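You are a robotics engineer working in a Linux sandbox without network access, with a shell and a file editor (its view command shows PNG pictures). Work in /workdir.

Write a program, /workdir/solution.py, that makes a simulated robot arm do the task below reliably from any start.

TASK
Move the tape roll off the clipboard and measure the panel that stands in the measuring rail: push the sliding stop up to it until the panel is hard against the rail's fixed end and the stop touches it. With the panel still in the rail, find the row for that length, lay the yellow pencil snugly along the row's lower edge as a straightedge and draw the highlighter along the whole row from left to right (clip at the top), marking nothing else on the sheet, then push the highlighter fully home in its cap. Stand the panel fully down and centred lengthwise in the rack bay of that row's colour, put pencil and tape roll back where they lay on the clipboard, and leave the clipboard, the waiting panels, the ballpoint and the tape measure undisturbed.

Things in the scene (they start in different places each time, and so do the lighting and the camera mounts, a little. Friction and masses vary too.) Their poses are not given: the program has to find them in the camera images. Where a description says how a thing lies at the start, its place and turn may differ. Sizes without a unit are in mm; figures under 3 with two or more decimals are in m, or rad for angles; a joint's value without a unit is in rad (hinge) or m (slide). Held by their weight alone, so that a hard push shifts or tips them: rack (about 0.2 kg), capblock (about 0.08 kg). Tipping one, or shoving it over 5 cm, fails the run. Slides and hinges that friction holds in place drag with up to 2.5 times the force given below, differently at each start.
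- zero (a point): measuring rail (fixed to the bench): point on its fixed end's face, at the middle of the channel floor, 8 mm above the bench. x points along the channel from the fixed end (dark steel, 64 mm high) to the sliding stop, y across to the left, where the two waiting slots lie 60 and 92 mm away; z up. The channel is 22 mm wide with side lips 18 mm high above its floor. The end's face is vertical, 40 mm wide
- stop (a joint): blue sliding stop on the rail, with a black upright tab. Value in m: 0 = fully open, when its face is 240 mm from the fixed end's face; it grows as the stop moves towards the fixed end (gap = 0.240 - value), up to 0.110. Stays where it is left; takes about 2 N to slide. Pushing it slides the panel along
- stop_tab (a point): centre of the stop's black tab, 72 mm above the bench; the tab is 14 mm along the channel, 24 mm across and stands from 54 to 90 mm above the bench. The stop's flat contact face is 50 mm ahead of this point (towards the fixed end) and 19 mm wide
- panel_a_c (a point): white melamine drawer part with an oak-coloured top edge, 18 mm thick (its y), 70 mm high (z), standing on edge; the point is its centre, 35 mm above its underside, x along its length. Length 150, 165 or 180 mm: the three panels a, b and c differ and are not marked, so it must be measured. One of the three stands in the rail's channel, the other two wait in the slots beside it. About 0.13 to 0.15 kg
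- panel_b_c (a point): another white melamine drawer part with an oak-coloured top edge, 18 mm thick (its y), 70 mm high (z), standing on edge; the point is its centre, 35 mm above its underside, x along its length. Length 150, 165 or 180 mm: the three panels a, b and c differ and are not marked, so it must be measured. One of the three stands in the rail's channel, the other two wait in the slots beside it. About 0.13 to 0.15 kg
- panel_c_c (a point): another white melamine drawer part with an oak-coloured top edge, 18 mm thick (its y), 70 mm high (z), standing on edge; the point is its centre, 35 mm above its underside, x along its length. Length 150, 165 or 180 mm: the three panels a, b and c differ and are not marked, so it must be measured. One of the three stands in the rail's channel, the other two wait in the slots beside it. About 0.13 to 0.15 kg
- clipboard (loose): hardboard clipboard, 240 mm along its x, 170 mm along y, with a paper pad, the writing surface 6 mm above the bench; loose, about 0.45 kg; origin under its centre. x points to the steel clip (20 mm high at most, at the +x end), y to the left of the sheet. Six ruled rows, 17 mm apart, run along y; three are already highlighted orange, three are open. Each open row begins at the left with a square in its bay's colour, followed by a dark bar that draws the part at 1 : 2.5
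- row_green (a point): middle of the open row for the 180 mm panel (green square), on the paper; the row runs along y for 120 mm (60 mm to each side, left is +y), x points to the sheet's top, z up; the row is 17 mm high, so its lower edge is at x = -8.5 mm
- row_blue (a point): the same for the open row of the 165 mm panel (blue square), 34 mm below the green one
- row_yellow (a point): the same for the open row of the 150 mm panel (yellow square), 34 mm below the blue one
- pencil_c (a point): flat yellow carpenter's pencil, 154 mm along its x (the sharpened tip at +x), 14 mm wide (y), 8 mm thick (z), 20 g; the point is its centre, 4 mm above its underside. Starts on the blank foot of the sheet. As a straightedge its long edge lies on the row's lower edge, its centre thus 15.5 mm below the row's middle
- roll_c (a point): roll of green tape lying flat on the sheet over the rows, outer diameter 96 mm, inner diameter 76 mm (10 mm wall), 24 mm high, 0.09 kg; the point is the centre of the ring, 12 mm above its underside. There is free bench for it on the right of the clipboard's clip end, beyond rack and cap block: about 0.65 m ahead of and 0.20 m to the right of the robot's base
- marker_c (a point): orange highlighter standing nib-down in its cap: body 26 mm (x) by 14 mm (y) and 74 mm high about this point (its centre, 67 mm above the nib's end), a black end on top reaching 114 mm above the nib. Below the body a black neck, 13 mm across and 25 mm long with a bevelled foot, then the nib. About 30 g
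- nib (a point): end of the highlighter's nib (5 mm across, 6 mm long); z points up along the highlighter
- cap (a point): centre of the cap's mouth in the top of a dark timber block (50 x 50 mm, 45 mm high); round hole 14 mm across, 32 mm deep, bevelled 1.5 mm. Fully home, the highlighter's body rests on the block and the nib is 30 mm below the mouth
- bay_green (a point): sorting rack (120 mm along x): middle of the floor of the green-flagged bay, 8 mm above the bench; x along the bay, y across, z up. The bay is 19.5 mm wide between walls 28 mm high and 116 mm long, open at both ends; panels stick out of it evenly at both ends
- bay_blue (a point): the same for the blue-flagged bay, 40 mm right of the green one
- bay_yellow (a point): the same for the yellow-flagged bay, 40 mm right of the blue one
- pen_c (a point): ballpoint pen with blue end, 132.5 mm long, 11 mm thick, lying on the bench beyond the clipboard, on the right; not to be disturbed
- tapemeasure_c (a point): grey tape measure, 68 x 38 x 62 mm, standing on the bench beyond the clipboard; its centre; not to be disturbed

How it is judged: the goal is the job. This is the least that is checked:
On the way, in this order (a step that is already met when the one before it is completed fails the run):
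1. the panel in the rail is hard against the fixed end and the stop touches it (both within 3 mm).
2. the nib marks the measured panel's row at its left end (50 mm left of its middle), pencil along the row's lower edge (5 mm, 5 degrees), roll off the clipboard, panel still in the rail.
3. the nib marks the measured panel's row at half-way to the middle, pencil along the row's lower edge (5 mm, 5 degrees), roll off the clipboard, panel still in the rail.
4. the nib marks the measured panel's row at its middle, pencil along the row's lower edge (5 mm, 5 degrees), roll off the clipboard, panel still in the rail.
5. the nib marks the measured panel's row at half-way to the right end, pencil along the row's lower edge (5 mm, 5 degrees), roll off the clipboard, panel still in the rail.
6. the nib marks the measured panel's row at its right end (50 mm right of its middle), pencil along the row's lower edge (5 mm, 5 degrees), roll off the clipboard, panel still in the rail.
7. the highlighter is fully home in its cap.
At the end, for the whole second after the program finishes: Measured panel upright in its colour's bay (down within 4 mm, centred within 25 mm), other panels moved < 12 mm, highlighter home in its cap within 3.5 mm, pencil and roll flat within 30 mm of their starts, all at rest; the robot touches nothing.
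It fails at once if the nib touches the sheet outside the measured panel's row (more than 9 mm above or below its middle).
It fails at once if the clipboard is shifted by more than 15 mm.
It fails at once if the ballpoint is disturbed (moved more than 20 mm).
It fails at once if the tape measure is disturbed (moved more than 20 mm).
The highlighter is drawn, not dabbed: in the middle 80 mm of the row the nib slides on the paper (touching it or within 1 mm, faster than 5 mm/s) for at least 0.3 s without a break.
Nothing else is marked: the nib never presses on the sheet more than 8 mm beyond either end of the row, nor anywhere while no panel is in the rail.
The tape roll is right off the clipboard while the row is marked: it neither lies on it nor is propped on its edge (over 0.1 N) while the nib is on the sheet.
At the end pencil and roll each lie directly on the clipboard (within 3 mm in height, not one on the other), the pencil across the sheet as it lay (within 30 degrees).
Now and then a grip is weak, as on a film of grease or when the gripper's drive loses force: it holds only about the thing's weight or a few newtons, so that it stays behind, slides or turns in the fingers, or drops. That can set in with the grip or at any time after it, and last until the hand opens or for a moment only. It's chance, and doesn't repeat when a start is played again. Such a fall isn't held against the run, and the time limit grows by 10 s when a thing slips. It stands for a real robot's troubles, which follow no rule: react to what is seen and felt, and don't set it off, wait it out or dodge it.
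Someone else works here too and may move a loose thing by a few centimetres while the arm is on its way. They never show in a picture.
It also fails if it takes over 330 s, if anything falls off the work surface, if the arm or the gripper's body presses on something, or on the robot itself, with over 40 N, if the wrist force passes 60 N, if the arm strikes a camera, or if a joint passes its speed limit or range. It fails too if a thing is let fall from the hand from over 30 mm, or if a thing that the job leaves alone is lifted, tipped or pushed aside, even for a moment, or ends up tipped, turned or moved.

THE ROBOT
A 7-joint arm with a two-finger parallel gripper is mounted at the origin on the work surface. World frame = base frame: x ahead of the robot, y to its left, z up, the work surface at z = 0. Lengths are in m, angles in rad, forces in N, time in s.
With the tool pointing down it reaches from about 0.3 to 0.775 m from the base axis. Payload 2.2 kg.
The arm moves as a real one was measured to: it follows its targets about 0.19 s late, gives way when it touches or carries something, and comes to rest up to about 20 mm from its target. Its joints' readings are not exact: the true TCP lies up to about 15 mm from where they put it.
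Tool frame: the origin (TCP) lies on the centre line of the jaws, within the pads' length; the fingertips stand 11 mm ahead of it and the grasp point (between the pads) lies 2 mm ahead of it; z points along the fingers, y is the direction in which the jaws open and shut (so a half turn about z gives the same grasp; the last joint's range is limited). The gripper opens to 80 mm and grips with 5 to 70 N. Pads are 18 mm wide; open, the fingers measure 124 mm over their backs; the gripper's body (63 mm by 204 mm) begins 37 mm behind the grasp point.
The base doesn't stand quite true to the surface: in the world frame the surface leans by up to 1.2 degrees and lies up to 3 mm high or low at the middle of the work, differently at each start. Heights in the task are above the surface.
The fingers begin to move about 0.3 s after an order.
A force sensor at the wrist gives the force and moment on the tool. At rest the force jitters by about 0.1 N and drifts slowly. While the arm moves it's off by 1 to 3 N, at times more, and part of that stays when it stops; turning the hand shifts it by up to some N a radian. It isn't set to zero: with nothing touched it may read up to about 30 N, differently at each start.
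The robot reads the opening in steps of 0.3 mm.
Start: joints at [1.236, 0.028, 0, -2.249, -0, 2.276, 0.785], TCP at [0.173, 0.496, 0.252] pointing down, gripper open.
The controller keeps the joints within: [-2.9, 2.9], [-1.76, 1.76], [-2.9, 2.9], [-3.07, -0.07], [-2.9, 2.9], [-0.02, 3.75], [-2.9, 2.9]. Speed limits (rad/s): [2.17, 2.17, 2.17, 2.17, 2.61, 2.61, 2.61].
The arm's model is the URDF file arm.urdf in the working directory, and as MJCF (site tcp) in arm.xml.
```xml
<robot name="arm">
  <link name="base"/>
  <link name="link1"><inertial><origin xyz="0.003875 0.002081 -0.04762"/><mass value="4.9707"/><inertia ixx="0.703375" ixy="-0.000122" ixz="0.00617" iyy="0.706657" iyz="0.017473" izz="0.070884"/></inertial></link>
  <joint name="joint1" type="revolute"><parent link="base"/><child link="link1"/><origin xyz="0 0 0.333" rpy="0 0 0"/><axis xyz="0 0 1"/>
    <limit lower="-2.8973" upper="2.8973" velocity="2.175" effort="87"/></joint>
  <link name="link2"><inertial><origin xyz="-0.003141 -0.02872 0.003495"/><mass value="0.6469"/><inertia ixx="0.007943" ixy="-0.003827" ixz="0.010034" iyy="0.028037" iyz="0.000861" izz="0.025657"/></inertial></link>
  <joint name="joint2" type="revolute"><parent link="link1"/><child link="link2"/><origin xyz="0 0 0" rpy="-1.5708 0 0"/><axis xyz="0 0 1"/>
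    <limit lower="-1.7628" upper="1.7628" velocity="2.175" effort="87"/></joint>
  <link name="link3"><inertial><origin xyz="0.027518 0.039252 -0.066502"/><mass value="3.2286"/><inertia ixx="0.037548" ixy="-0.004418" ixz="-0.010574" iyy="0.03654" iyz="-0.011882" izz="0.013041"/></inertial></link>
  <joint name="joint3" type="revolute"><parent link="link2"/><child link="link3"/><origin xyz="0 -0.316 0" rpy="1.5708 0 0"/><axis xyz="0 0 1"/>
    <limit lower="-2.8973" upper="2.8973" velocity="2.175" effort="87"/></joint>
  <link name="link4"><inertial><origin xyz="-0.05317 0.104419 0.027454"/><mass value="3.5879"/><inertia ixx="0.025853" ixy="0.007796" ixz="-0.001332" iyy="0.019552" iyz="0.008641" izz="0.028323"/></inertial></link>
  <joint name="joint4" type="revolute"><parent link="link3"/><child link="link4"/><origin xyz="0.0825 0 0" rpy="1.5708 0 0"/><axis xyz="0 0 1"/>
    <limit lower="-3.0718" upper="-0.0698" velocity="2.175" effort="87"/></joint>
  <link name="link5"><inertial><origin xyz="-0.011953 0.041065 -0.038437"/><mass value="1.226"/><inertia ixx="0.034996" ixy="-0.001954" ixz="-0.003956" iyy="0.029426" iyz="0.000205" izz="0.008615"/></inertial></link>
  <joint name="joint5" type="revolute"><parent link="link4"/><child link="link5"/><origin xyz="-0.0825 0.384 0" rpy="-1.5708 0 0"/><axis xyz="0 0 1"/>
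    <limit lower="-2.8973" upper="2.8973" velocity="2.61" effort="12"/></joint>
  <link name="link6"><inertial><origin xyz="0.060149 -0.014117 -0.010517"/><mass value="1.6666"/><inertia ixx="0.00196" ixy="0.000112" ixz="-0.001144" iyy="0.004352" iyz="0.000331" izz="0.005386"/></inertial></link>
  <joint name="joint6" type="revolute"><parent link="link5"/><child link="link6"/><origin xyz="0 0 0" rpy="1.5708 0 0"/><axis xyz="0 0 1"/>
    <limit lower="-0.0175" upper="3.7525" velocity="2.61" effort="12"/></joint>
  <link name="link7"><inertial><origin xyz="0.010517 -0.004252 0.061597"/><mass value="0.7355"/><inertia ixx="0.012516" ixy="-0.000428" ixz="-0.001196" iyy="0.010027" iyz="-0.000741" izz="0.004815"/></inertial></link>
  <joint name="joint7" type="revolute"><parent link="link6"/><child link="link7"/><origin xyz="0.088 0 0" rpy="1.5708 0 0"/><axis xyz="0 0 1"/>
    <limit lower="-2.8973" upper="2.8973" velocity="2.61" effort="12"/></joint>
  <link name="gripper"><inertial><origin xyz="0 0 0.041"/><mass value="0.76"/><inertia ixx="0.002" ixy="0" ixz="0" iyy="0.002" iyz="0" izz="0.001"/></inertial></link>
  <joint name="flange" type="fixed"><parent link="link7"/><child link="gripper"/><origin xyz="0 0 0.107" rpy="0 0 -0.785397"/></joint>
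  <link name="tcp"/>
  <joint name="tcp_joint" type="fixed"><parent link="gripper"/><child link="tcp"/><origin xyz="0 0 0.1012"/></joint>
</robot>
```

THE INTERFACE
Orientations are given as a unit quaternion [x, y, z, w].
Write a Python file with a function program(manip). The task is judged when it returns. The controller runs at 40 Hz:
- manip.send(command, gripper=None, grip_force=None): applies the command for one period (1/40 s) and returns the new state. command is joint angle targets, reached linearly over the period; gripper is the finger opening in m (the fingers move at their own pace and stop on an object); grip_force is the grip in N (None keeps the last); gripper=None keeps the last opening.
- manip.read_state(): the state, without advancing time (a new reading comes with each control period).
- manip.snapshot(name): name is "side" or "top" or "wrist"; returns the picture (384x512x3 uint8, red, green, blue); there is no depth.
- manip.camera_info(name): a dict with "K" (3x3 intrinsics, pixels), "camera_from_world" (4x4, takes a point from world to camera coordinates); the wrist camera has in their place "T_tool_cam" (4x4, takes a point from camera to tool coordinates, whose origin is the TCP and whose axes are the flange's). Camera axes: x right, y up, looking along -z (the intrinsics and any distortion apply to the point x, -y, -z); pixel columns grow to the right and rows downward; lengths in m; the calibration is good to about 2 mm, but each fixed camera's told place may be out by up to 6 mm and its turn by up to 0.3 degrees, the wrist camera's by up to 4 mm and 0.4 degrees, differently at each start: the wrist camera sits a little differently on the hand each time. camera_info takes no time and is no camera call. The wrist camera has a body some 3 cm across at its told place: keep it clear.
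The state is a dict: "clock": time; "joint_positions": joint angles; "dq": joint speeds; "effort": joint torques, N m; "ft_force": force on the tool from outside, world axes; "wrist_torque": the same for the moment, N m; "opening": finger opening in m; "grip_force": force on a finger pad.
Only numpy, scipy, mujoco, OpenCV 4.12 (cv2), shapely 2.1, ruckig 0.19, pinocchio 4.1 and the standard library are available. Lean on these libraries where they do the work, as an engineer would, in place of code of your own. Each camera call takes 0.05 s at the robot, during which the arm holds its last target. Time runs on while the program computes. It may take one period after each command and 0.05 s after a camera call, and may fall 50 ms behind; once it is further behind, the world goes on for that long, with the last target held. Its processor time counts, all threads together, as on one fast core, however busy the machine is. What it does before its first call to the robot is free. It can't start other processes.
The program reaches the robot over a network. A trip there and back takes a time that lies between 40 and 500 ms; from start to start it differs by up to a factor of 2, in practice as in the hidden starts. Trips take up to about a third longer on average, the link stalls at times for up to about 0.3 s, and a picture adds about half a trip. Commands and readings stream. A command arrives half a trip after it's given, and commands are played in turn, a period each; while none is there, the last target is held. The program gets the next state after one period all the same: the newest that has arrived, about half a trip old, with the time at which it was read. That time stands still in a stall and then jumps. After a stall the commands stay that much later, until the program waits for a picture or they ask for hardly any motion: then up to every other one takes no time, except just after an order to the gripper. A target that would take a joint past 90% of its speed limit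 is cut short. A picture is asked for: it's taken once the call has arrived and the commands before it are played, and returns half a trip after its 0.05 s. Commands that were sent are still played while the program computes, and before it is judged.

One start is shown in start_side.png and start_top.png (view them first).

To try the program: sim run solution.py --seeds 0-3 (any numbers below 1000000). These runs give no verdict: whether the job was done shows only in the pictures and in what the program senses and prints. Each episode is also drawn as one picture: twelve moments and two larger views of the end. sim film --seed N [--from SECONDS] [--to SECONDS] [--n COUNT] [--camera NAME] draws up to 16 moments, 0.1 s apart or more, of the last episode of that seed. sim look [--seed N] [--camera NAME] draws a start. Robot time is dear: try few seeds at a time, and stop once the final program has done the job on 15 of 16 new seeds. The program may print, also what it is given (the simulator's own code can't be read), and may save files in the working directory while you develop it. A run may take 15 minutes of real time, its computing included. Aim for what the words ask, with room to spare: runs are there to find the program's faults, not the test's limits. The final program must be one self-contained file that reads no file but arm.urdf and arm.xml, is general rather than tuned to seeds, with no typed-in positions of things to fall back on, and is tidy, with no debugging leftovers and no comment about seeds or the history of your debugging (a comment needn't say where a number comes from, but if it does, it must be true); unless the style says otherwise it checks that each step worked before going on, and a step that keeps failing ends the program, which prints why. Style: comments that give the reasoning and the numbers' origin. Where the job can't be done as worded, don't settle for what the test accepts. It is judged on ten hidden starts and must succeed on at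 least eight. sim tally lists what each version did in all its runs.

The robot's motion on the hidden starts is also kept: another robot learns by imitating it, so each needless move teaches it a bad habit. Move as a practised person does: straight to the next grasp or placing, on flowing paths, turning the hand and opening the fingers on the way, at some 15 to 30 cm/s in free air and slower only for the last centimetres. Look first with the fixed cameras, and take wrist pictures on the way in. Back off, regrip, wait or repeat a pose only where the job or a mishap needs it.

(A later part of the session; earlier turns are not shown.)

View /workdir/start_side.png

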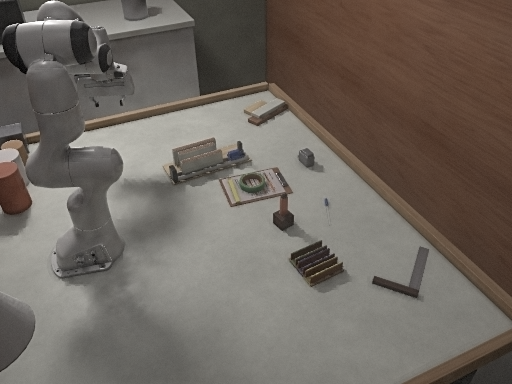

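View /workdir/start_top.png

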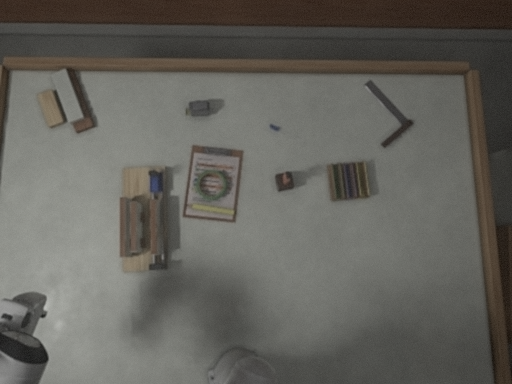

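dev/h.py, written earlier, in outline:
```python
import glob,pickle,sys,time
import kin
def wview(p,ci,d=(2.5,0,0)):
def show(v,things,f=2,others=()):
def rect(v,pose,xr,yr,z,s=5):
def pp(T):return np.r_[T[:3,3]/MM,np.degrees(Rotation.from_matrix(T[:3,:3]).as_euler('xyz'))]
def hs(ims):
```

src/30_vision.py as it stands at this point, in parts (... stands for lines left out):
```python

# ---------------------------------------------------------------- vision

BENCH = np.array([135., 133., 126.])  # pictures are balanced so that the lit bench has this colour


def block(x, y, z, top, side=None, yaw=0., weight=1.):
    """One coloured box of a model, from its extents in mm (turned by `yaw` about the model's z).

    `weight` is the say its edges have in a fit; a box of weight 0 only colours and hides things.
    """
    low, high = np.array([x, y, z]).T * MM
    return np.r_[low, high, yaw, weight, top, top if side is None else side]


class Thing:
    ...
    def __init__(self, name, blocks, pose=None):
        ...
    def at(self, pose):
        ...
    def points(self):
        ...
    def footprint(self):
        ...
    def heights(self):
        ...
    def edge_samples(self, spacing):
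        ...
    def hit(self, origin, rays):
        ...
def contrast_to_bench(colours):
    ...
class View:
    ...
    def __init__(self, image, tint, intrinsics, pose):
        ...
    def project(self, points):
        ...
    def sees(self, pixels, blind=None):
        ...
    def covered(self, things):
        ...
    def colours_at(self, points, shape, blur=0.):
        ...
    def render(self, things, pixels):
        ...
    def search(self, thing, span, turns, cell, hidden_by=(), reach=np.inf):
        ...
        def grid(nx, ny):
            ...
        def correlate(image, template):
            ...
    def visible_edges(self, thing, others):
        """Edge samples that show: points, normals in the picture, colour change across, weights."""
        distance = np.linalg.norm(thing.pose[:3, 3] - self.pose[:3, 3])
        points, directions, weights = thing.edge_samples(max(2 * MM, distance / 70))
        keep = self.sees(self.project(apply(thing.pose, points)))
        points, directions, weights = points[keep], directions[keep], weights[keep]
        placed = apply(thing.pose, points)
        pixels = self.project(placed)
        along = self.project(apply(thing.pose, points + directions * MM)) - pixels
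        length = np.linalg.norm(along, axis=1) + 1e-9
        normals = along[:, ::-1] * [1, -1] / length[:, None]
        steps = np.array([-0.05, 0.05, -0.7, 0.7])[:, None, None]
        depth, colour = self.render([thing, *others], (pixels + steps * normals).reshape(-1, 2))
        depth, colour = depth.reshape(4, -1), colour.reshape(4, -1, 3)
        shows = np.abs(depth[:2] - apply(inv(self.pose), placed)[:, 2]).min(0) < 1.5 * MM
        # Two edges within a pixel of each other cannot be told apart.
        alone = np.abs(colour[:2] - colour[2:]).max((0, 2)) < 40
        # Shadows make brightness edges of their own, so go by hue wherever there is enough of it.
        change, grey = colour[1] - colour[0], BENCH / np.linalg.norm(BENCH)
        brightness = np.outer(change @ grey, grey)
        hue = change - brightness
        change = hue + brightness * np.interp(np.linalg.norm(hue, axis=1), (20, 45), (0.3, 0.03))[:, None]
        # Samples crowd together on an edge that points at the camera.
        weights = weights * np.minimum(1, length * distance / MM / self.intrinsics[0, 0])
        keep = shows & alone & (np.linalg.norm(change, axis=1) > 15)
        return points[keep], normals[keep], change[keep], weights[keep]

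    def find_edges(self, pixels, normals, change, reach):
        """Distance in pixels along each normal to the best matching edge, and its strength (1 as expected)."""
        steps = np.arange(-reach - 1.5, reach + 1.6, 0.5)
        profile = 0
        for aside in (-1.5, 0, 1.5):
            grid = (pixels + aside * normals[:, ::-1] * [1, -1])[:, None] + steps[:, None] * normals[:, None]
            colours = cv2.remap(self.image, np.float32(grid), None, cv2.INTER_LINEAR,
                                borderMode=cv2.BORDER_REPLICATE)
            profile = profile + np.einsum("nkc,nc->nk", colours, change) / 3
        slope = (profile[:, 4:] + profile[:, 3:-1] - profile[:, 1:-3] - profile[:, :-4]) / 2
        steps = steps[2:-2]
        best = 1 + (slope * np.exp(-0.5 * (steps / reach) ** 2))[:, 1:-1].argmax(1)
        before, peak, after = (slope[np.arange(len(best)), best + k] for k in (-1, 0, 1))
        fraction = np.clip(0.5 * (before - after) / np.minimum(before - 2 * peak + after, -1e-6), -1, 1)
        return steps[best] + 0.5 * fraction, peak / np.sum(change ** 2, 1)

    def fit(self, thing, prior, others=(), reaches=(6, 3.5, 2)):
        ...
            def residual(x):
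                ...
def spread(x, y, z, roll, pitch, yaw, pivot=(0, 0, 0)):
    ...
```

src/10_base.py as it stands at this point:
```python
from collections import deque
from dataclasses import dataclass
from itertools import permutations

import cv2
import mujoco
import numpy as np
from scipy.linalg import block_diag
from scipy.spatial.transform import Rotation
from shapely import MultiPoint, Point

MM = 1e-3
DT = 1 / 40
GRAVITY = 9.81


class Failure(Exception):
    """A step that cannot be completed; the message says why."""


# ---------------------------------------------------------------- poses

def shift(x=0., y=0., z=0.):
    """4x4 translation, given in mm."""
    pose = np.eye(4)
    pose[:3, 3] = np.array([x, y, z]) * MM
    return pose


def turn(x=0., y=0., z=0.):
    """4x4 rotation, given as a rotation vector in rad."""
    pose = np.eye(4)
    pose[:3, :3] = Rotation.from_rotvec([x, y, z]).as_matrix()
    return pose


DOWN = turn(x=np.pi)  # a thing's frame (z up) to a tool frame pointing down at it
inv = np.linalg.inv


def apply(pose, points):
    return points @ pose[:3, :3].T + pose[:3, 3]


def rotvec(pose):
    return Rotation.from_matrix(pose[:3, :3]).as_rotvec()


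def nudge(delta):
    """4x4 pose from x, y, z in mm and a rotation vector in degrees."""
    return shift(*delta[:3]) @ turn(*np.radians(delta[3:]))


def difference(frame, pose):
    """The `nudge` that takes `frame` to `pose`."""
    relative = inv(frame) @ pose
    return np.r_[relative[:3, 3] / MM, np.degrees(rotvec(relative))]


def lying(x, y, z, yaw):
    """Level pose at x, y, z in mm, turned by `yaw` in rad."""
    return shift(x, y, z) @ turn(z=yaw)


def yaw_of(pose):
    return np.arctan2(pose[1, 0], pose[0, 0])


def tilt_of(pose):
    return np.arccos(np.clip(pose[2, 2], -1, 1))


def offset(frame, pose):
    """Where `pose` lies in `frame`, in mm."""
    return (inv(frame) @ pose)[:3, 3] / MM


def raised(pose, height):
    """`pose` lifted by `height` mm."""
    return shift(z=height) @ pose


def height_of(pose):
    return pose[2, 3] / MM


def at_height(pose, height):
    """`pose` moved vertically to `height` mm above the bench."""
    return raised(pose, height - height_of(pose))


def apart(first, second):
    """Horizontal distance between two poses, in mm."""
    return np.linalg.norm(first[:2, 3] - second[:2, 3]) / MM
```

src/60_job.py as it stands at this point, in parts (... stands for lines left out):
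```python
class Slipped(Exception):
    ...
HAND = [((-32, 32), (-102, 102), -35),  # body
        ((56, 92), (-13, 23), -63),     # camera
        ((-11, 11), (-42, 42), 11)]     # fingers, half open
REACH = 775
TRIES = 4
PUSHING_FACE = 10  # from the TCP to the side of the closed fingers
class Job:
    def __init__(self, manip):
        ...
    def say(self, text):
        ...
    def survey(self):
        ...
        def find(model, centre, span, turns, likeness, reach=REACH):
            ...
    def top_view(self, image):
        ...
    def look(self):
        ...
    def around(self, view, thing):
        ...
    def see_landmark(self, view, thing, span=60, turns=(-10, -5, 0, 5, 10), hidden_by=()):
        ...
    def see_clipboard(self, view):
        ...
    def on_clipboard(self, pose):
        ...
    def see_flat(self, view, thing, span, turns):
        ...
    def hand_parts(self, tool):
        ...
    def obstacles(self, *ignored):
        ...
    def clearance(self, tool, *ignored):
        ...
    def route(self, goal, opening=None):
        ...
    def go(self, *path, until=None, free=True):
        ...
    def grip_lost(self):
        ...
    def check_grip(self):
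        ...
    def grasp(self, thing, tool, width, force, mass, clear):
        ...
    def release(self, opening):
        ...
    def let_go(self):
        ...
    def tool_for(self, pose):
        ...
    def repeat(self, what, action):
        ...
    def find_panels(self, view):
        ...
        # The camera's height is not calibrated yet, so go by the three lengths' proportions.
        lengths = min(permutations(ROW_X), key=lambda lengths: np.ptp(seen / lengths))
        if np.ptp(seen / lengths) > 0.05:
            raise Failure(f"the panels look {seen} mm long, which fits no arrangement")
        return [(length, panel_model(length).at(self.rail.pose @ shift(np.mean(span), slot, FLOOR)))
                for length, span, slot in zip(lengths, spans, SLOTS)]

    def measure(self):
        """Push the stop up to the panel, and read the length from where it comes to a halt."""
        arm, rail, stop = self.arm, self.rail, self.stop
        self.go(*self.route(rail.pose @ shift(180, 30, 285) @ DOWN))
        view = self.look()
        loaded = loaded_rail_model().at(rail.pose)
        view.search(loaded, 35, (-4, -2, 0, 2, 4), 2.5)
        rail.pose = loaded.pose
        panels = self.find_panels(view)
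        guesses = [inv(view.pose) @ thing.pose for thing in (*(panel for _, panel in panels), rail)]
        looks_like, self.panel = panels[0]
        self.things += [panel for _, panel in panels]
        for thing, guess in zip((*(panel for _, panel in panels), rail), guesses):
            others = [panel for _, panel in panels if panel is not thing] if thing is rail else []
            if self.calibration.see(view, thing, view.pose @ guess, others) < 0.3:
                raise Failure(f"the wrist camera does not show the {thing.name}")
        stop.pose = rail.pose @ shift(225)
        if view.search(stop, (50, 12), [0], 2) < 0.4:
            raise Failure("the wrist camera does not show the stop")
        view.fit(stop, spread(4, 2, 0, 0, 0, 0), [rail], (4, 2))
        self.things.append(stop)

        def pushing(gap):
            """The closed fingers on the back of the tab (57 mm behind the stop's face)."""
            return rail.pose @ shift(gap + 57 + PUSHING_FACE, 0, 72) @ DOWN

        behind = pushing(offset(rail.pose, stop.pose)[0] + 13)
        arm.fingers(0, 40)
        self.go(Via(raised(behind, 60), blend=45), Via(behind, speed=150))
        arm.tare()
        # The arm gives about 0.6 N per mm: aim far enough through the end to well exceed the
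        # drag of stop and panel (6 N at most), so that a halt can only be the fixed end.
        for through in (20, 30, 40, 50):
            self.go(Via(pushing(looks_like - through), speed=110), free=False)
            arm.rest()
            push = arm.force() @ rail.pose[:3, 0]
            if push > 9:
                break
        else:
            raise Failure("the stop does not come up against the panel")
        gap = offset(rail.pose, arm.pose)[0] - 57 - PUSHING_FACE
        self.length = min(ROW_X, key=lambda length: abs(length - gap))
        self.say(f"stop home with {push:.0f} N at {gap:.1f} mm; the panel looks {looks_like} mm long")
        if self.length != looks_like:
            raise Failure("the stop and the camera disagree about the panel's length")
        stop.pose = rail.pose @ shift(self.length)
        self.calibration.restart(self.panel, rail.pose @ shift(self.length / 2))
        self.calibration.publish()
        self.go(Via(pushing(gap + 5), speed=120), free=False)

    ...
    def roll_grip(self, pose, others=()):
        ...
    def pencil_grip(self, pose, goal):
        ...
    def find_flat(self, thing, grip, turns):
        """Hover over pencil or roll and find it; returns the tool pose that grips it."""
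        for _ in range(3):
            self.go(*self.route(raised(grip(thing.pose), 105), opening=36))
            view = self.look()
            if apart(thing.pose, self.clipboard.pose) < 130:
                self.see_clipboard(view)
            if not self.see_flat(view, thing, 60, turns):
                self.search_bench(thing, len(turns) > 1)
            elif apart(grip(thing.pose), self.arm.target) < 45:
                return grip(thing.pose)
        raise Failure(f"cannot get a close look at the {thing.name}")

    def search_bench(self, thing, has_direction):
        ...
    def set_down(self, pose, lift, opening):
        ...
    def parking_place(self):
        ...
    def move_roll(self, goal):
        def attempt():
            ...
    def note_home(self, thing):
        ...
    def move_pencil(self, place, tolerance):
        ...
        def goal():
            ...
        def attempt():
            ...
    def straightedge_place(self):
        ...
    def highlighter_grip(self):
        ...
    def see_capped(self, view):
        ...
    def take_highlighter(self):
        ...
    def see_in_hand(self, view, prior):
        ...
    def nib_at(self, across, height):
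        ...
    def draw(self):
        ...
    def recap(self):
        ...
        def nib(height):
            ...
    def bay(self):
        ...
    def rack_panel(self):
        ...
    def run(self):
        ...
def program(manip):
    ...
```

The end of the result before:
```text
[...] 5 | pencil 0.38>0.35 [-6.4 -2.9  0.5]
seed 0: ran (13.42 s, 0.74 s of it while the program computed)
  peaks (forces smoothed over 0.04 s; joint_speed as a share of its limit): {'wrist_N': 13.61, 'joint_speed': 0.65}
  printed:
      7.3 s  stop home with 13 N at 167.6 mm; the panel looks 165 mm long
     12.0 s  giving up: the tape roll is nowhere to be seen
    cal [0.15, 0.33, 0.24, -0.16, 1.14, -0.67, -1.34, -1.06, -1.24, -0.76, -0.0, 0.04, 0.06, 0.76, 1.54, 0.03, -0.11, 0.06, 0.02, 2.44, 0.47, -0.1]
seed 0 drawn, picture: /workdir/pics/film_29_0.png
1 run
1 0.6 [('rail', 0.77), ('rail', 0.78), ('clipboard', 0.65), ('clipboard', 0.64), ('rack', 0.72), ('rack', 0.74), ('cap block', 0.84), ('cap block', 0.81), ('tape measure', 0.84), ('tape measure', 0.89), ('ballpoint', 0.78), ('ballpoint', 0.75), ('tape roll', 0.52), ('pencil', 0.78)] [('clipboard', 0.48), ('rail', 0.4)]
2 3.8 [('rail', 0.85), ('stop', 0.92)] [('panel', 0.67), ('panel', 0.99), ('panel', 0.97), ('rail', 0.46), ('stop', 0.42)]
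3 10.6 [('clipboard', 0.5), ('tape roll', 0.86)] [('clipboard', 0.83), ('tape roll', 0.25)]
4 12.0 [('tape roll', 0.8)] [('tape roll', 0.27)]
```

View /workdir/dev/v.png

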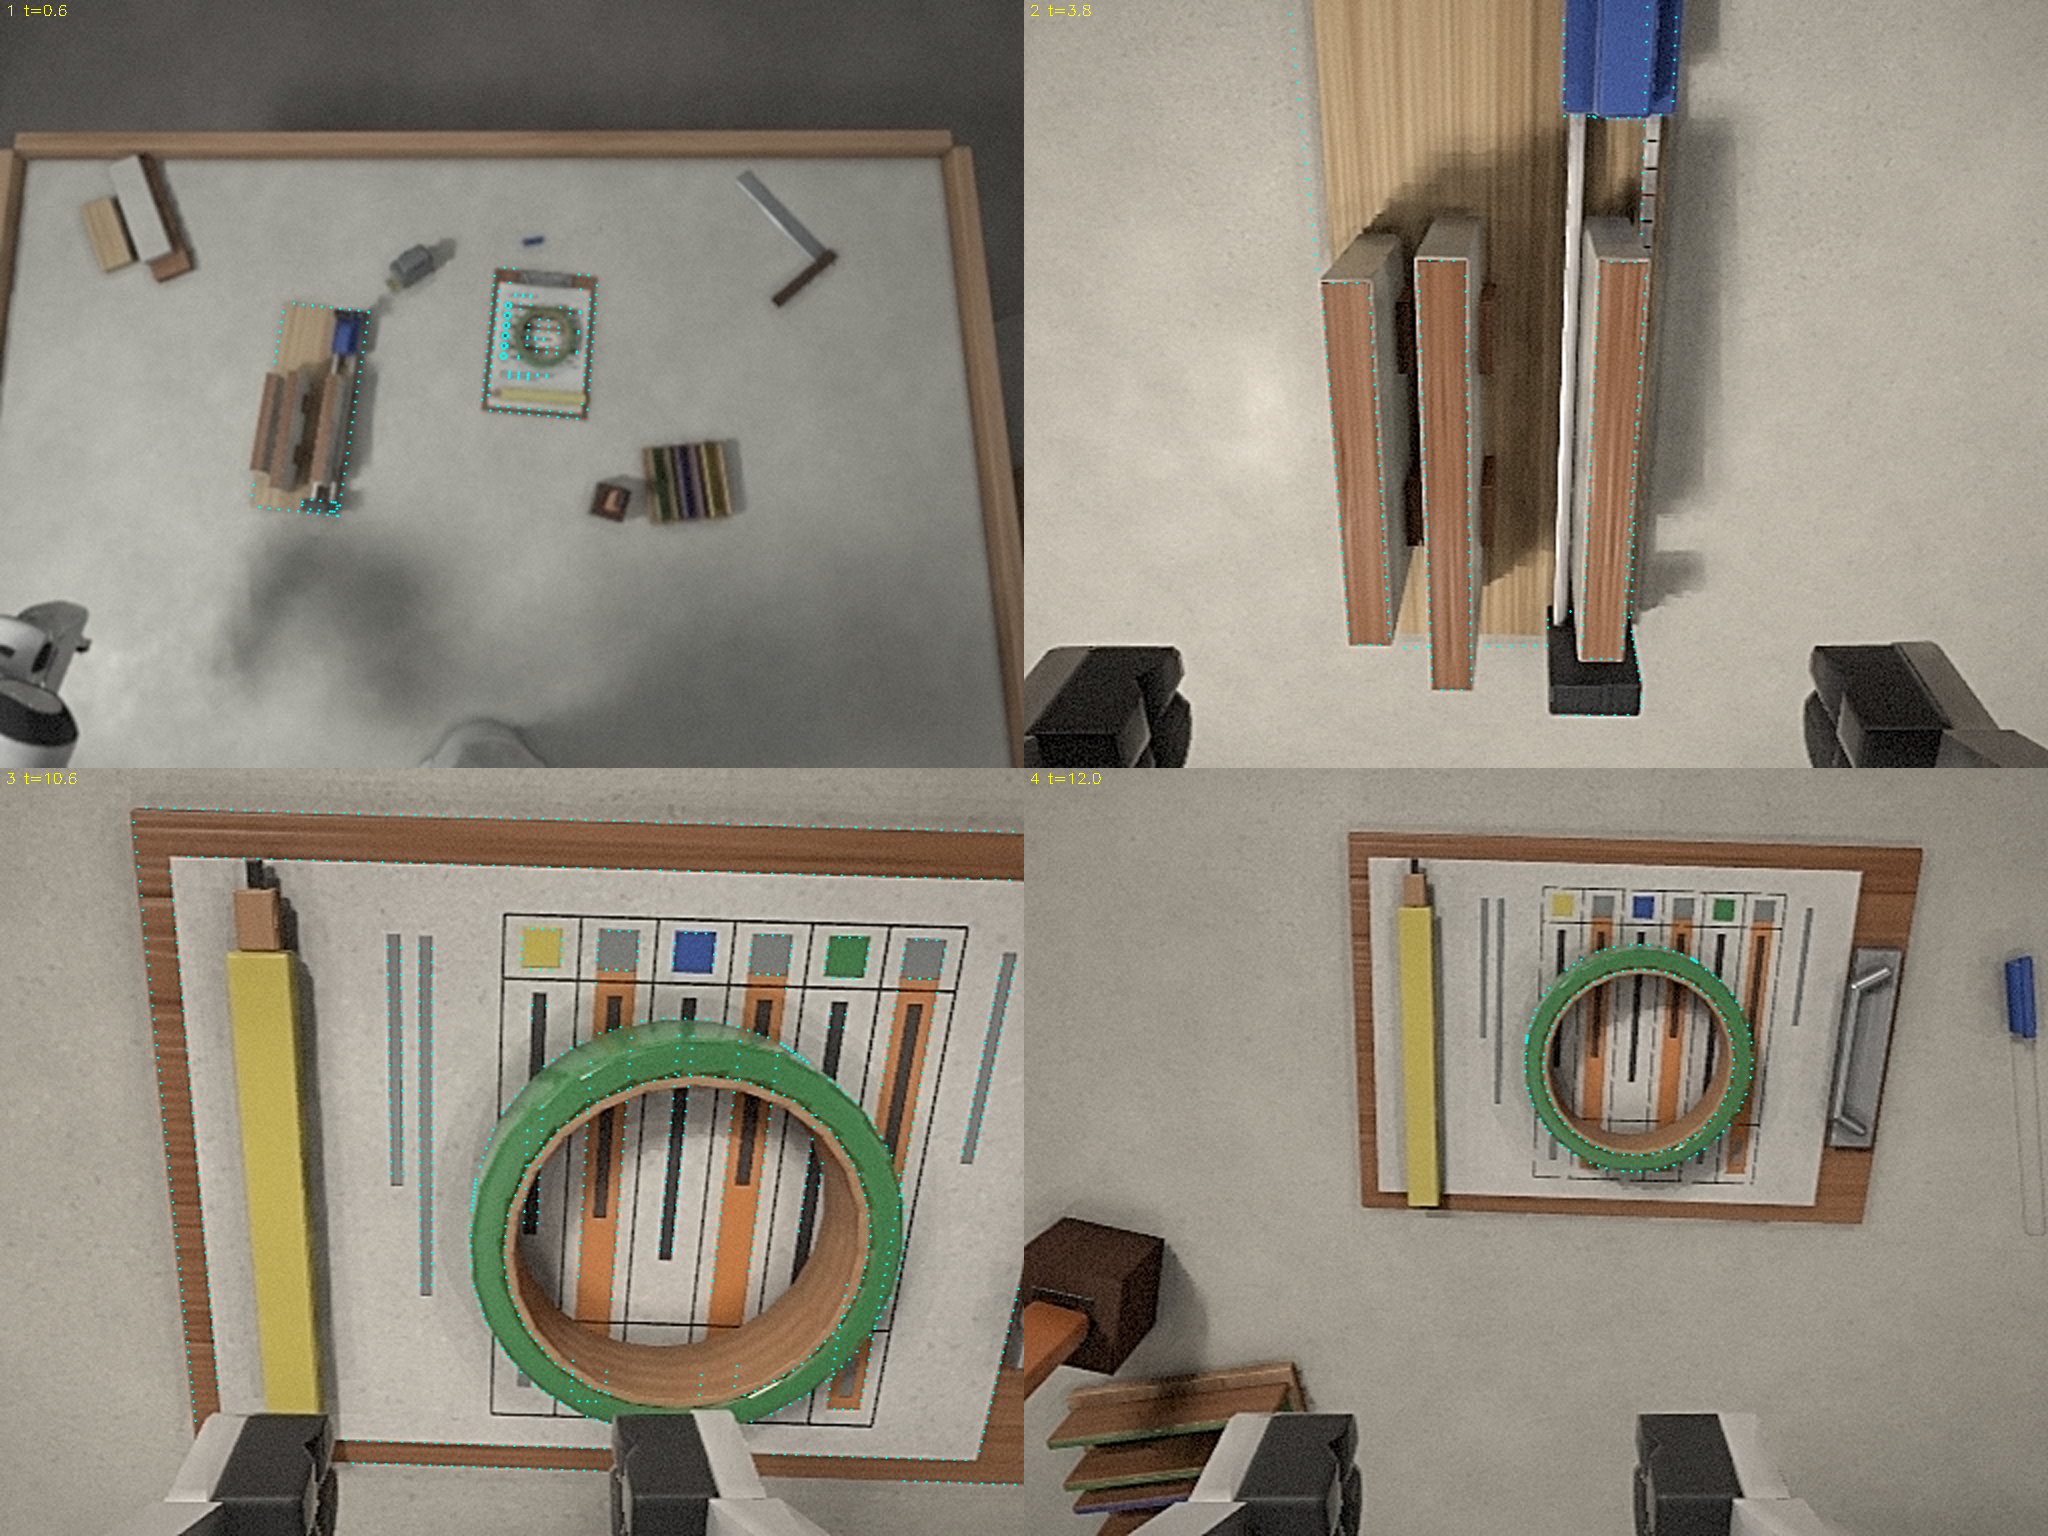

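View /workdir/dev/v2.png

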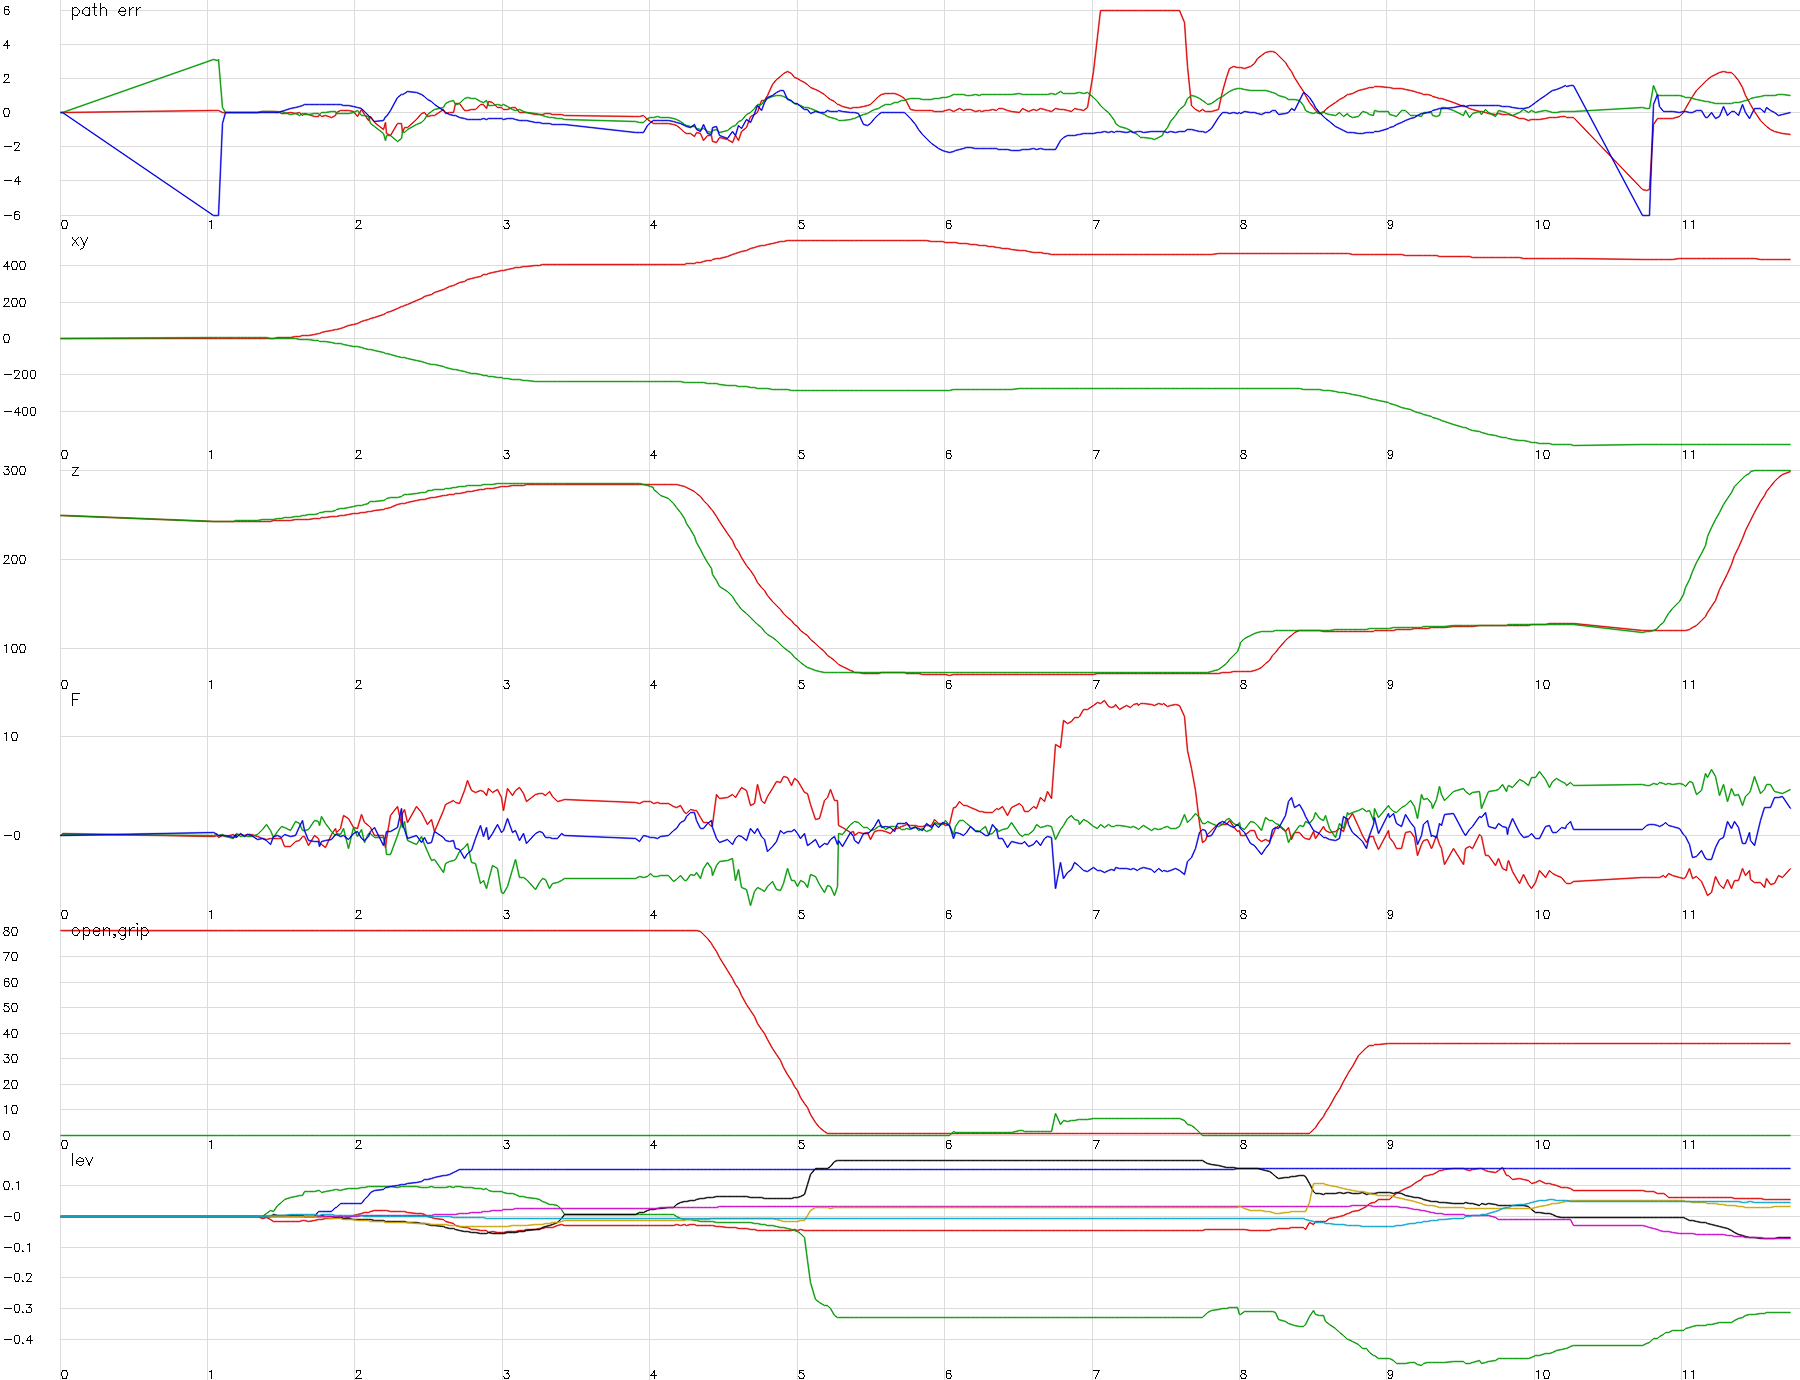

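```bash
cd /workdir; cat > dev/f.py <<'E'
from h import *
log,pics,tints,cal=pickle.load(open('dev/run_0.pkl','rb'))
im=pics[3]['im'].astype(float)
for r,a,b in ((230,118,136),(230,148,168),(222,228,246),(86,334,346)):
    p=im[r-2:r+3,a:b].mean(0);print('Y',(p@[.3,.59,.11]).astype(int));print('R-B',(p[:,0]-p[:,2]).astype(int));print('G-R',(p[:,1]-p[:,0]).astype(int));print()
E
python3 dev/f.py
```

```text
Y [131 130 128 131 131 128 125 132 134 134 132 136 135 135 135 135 133 136]
R-B [15 15 15 16 19 26 36 51 64 74 79 82 82 82 82 82 81 82]
G-R [ -5  -5  -5  -6  -6  -7  -8 -11 -13 -14 -15 -15 -15 -15 -14 -14 -14 -15]

Y [134 136 139 138 119  83  71  70  65  60  61  65  65  67  70  79 121 134 133 132]
R-B [80 79 76 72 65 55 46 36 28 20 15 11 10  9 10 10 11 12 13 12]
G-R [-14 -14 -13 -12 -11  -9  -8  -6  -5  -4  -3  -3  -3  -3  -3  -3  -3  -4  -4  -4]

Y [128 127 130 128 130 127 126 119 122 103  75  76  86  94  94  95  94  93]
R-B [12 11 11 11 11 11 10  8  6  4  1  0  0  0  0  0  0  0]
G-R [-3 -3 -2 -2 -2 -1  1  7 14 23 31 35 37 37 36 35 34 34]

Y [142 148 155 106  49  56  64  66  69  69  65  66]
R-B [  9   3  -9 -24 -40 -51 -58 -61 -61 -61 -60 -60]
G-R [-3 -1  1  5  9 13 15 16 16 16 16 15]
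```

```bash
cd /workdir; python3 - <<'E'
s=open('src/30_vision.py').read()
a=s.index("        # Shadows make brightness edges");b=s.index("        # Samples crowd")
s=s[:a]+"        change = colour[1] - colour[0]\n"+s[b:]
s=s.replace("keep = shows & alone & (np.linalg.norm(change, axis=1) > 15)","keep = shows & alone & (np.linalg.norm(split_colour(change)[1], axis=1) + 0.3 * np.abs(change @ GREY_AXIS) > 17)")
s=s.replace('''

def block(''','''GREY_AXIS = BENCH / np.linalg.norm(BENCH)


def split_colour(colours):
    """Brightness, and the hue that is left over."""
    brightness = colours @ GREY_AXIS
    return brightness, colours - brightness[..., None] * GREY_AXIS


def block(''',1).replace("colour\n\nGREY","colour\nGREY")
a=s.index("        steps = np.arange(-reach");b=s.index("    def fit(")
s=s[:a]+'''        steps = np.arange(-reach - 4, reach + 4.1, 0.5)
        profile = 0
        for aside in (-1.5, 0, 1.5):
            grid = (pixels + aside * normals[:, ::-1] * [1, -1])[:, None] + steps[:, None] * normals[:, None]
            profile = profile + cv2.remap(self.image, np.float32(grid), None, cv2.INTER_LINEAR,
                                          borderMode=cv2.BORDER_REPLICATE) / 3
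        # The cameras blur hue over several pixels but keep brightness sharp, while shadows make
        # brightness edges of their own. So hue picks the edge and brightness pins it down.
        (brightness, hue), (brightness_change, hue_change) = split_colour(profile), split_colour(change)
        sharp = correlate1d(brightness, [-.5, -.5, 0, .5, .5])
        broad = correlate1d(np.einsum("nkc,nc->nk", hue, hue_change), np.sign(np.arange(-7, 8)) / 6)
        match = broad * (1 + np.minimum(np.abs(sharp) / 150, 0.4)) + 0.1 * sharp * brightness_change[:, None]
        match = match[:, 7:-7] / (np.sum(hue_change ** 2, 1) + 0.1 * brightness_change ** 2)[:, None]
        steps = steps[7:-7]
        best = 1 + (match * np.exp(-0.5 * (steps / (reach + 2)) ** 2))[:, 1:-1].argmax(1)
        before, peak, after = (match[np.arange(len(best)), best + k] for k in (-1, 0, 1))
        fraction = np.clip(0.5 * (before - after) / np.minimum(before - 2 * peak + after, -1e-6), -1, 1)
        return steps[best] + 0.5 * fraction, peak

'''+s[b:]
open('src/30_vision.py','w').write(s)
s=open('src/10_base.py').read()
s=s.replace("from scipy.spatial","from scipy.ndimage import correlate1d\nfrom scipy.spatial")
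open('src/10_base.py','w').write(s)
s=open('src/60_job.py').read()
a=s.index("        view = self.look()\n        loaded");b=s.index("\n        def pushing")
body=s[a:b].replace("        view = self.look()\n","")
s=s[:a]+"        looks_like = self.see_rail(self.look())\n"+s[b:]
s=s.replace("    def measure(self):",'''    def see_rail(self, view):
        """Find rail, panels and stop; returns the length the panel in the channel seems to have."""
        rail, stop = self.rail, self.stop
'''+body+"        return looks_like\n\n    def measure(self):")
open('src/60_job.py','w').write(s)
E
cat > dev/replay.py <<'E'
from h import *
class Fake:
    def __init__(s,pics,info):s.p=pics;s.i=0;s.info=info
    def read_state(s):return s.p[s.i]['state']
    def send(s,*a):return s.read_state()
    def snapshot(s,n):
        if n=='top':s.i=1
        return s.p[s.i]['im']
    def camera_info(s,n):return s.info[n+'_i']
def start(seed):
    log,pics,tints,cal=pickle.load(open(f'dev/run_{seed}.pkl','rb'));f=Fake(pics,pickle.load(open(f'dev/start_{seed}.pkl','rb')))
    j=Job(f);j.arm.wait=lambda *a:0;j.arm.command=log[pics[1]['k']-1][0];j.survey();return j,f,cal
def at(j,f,k):f.i=k;return j.look()
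if __name__=='__main__':
  for seed in sys.argv[1:]:
    j,f,cal=start(seed);c=j.calibration
    if seed=='0':cal=np.r_[-0.29,0.04,0.31,-0.11,1.31,-1.27,-2.32,-1.57,-1.39,-1.05,0,.34,-.08,np.zeros(6),4.8-.9*0,.69,.03]
    def rep(v):
        e=difference(lying(0,0,0,0),c.camera(v.joints)@inv(c.camera(v.joints,cal)));print('   dz',round(height_of(c.camera(v.joints))-height_of(c.camera(v.joints,cal)),1),'rot',e[3:],c.mean[:7],np.sqrt(np.diag(c.covariance))[:7])
    ft=View.fit
    def fit(s,t,*a,**k):r=ft(s,t,*a,**k);print('  ',t.name,round(r[0],2),pp(t.pose));return r
    View.fit=fit
    v=at(j,f,2);rep(v);print(j.see_rail(v));rep(v);im=show(v,[j.rail,j.stop]+[t for t in j.things if t.name=='panel'])
    v=at(j,f,3);j.see_clipboard(v);rep(v);j.see_flat(v,j.roll,60,[0]);j.see_flat(v,j.pencil,60,[-6,0,6]);View.fit=ft
    cv2.imwrite('dev/v.png',hs([im,show(v,[j.clipboard,j.roll,j.pencil])]))
E
python3 dev/replay.py 0
```

View /workdir/dev/v.png

```text
   dz 9.9 rot [-0.37 -1.77 -1.95] [0. 0. 0. 0. 0. 0. 0.] [0.4 0.3 0.4 0.4 1.2 1.2 2. ]
   panel 1.0 [505.69 232.38   7.08  -0.01  -0.09  -9.1 ]
   panel 0.99 [505.95 294.32   8.15  -0.13   0.6   -8.77]
   panel 1.0 [523.16 326.05  11.32   0.57  -0.54  -8.55]
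   rail 0.55 [399.2  247.29   0.81  -0.45   0.1   -8.74]
   stop 0.67 [631.84 211.45   0.    -0.    -0.    -8.78]
165
   dz 11.0 rot [-0.39 -1.88 -2.06] [ 0.   -0.03 -0.    0.04 -0.07  0.02  0.15] [0.39 0.25 0.39 0.34 0.7  0.65 1.81]
   clipboard 0.85 [ 652.79 -101.46   10.68   -1.28   -1.1    -7.22]
   dz -0.7 rot [ 0.01  0.24 -0.48] [ 0.17  0.33  0.26 -0.06  0.85 -0.8  -1.31] [0.34 0.23 0.33 0.32 0.53 0.46 1.02]
   tape roll 0.86 [649.69 -97.16   6.     0.     0.    84.09]
   pencil 0.79 [555.76 -83.73   6.    -0.     0.    84.77]
```

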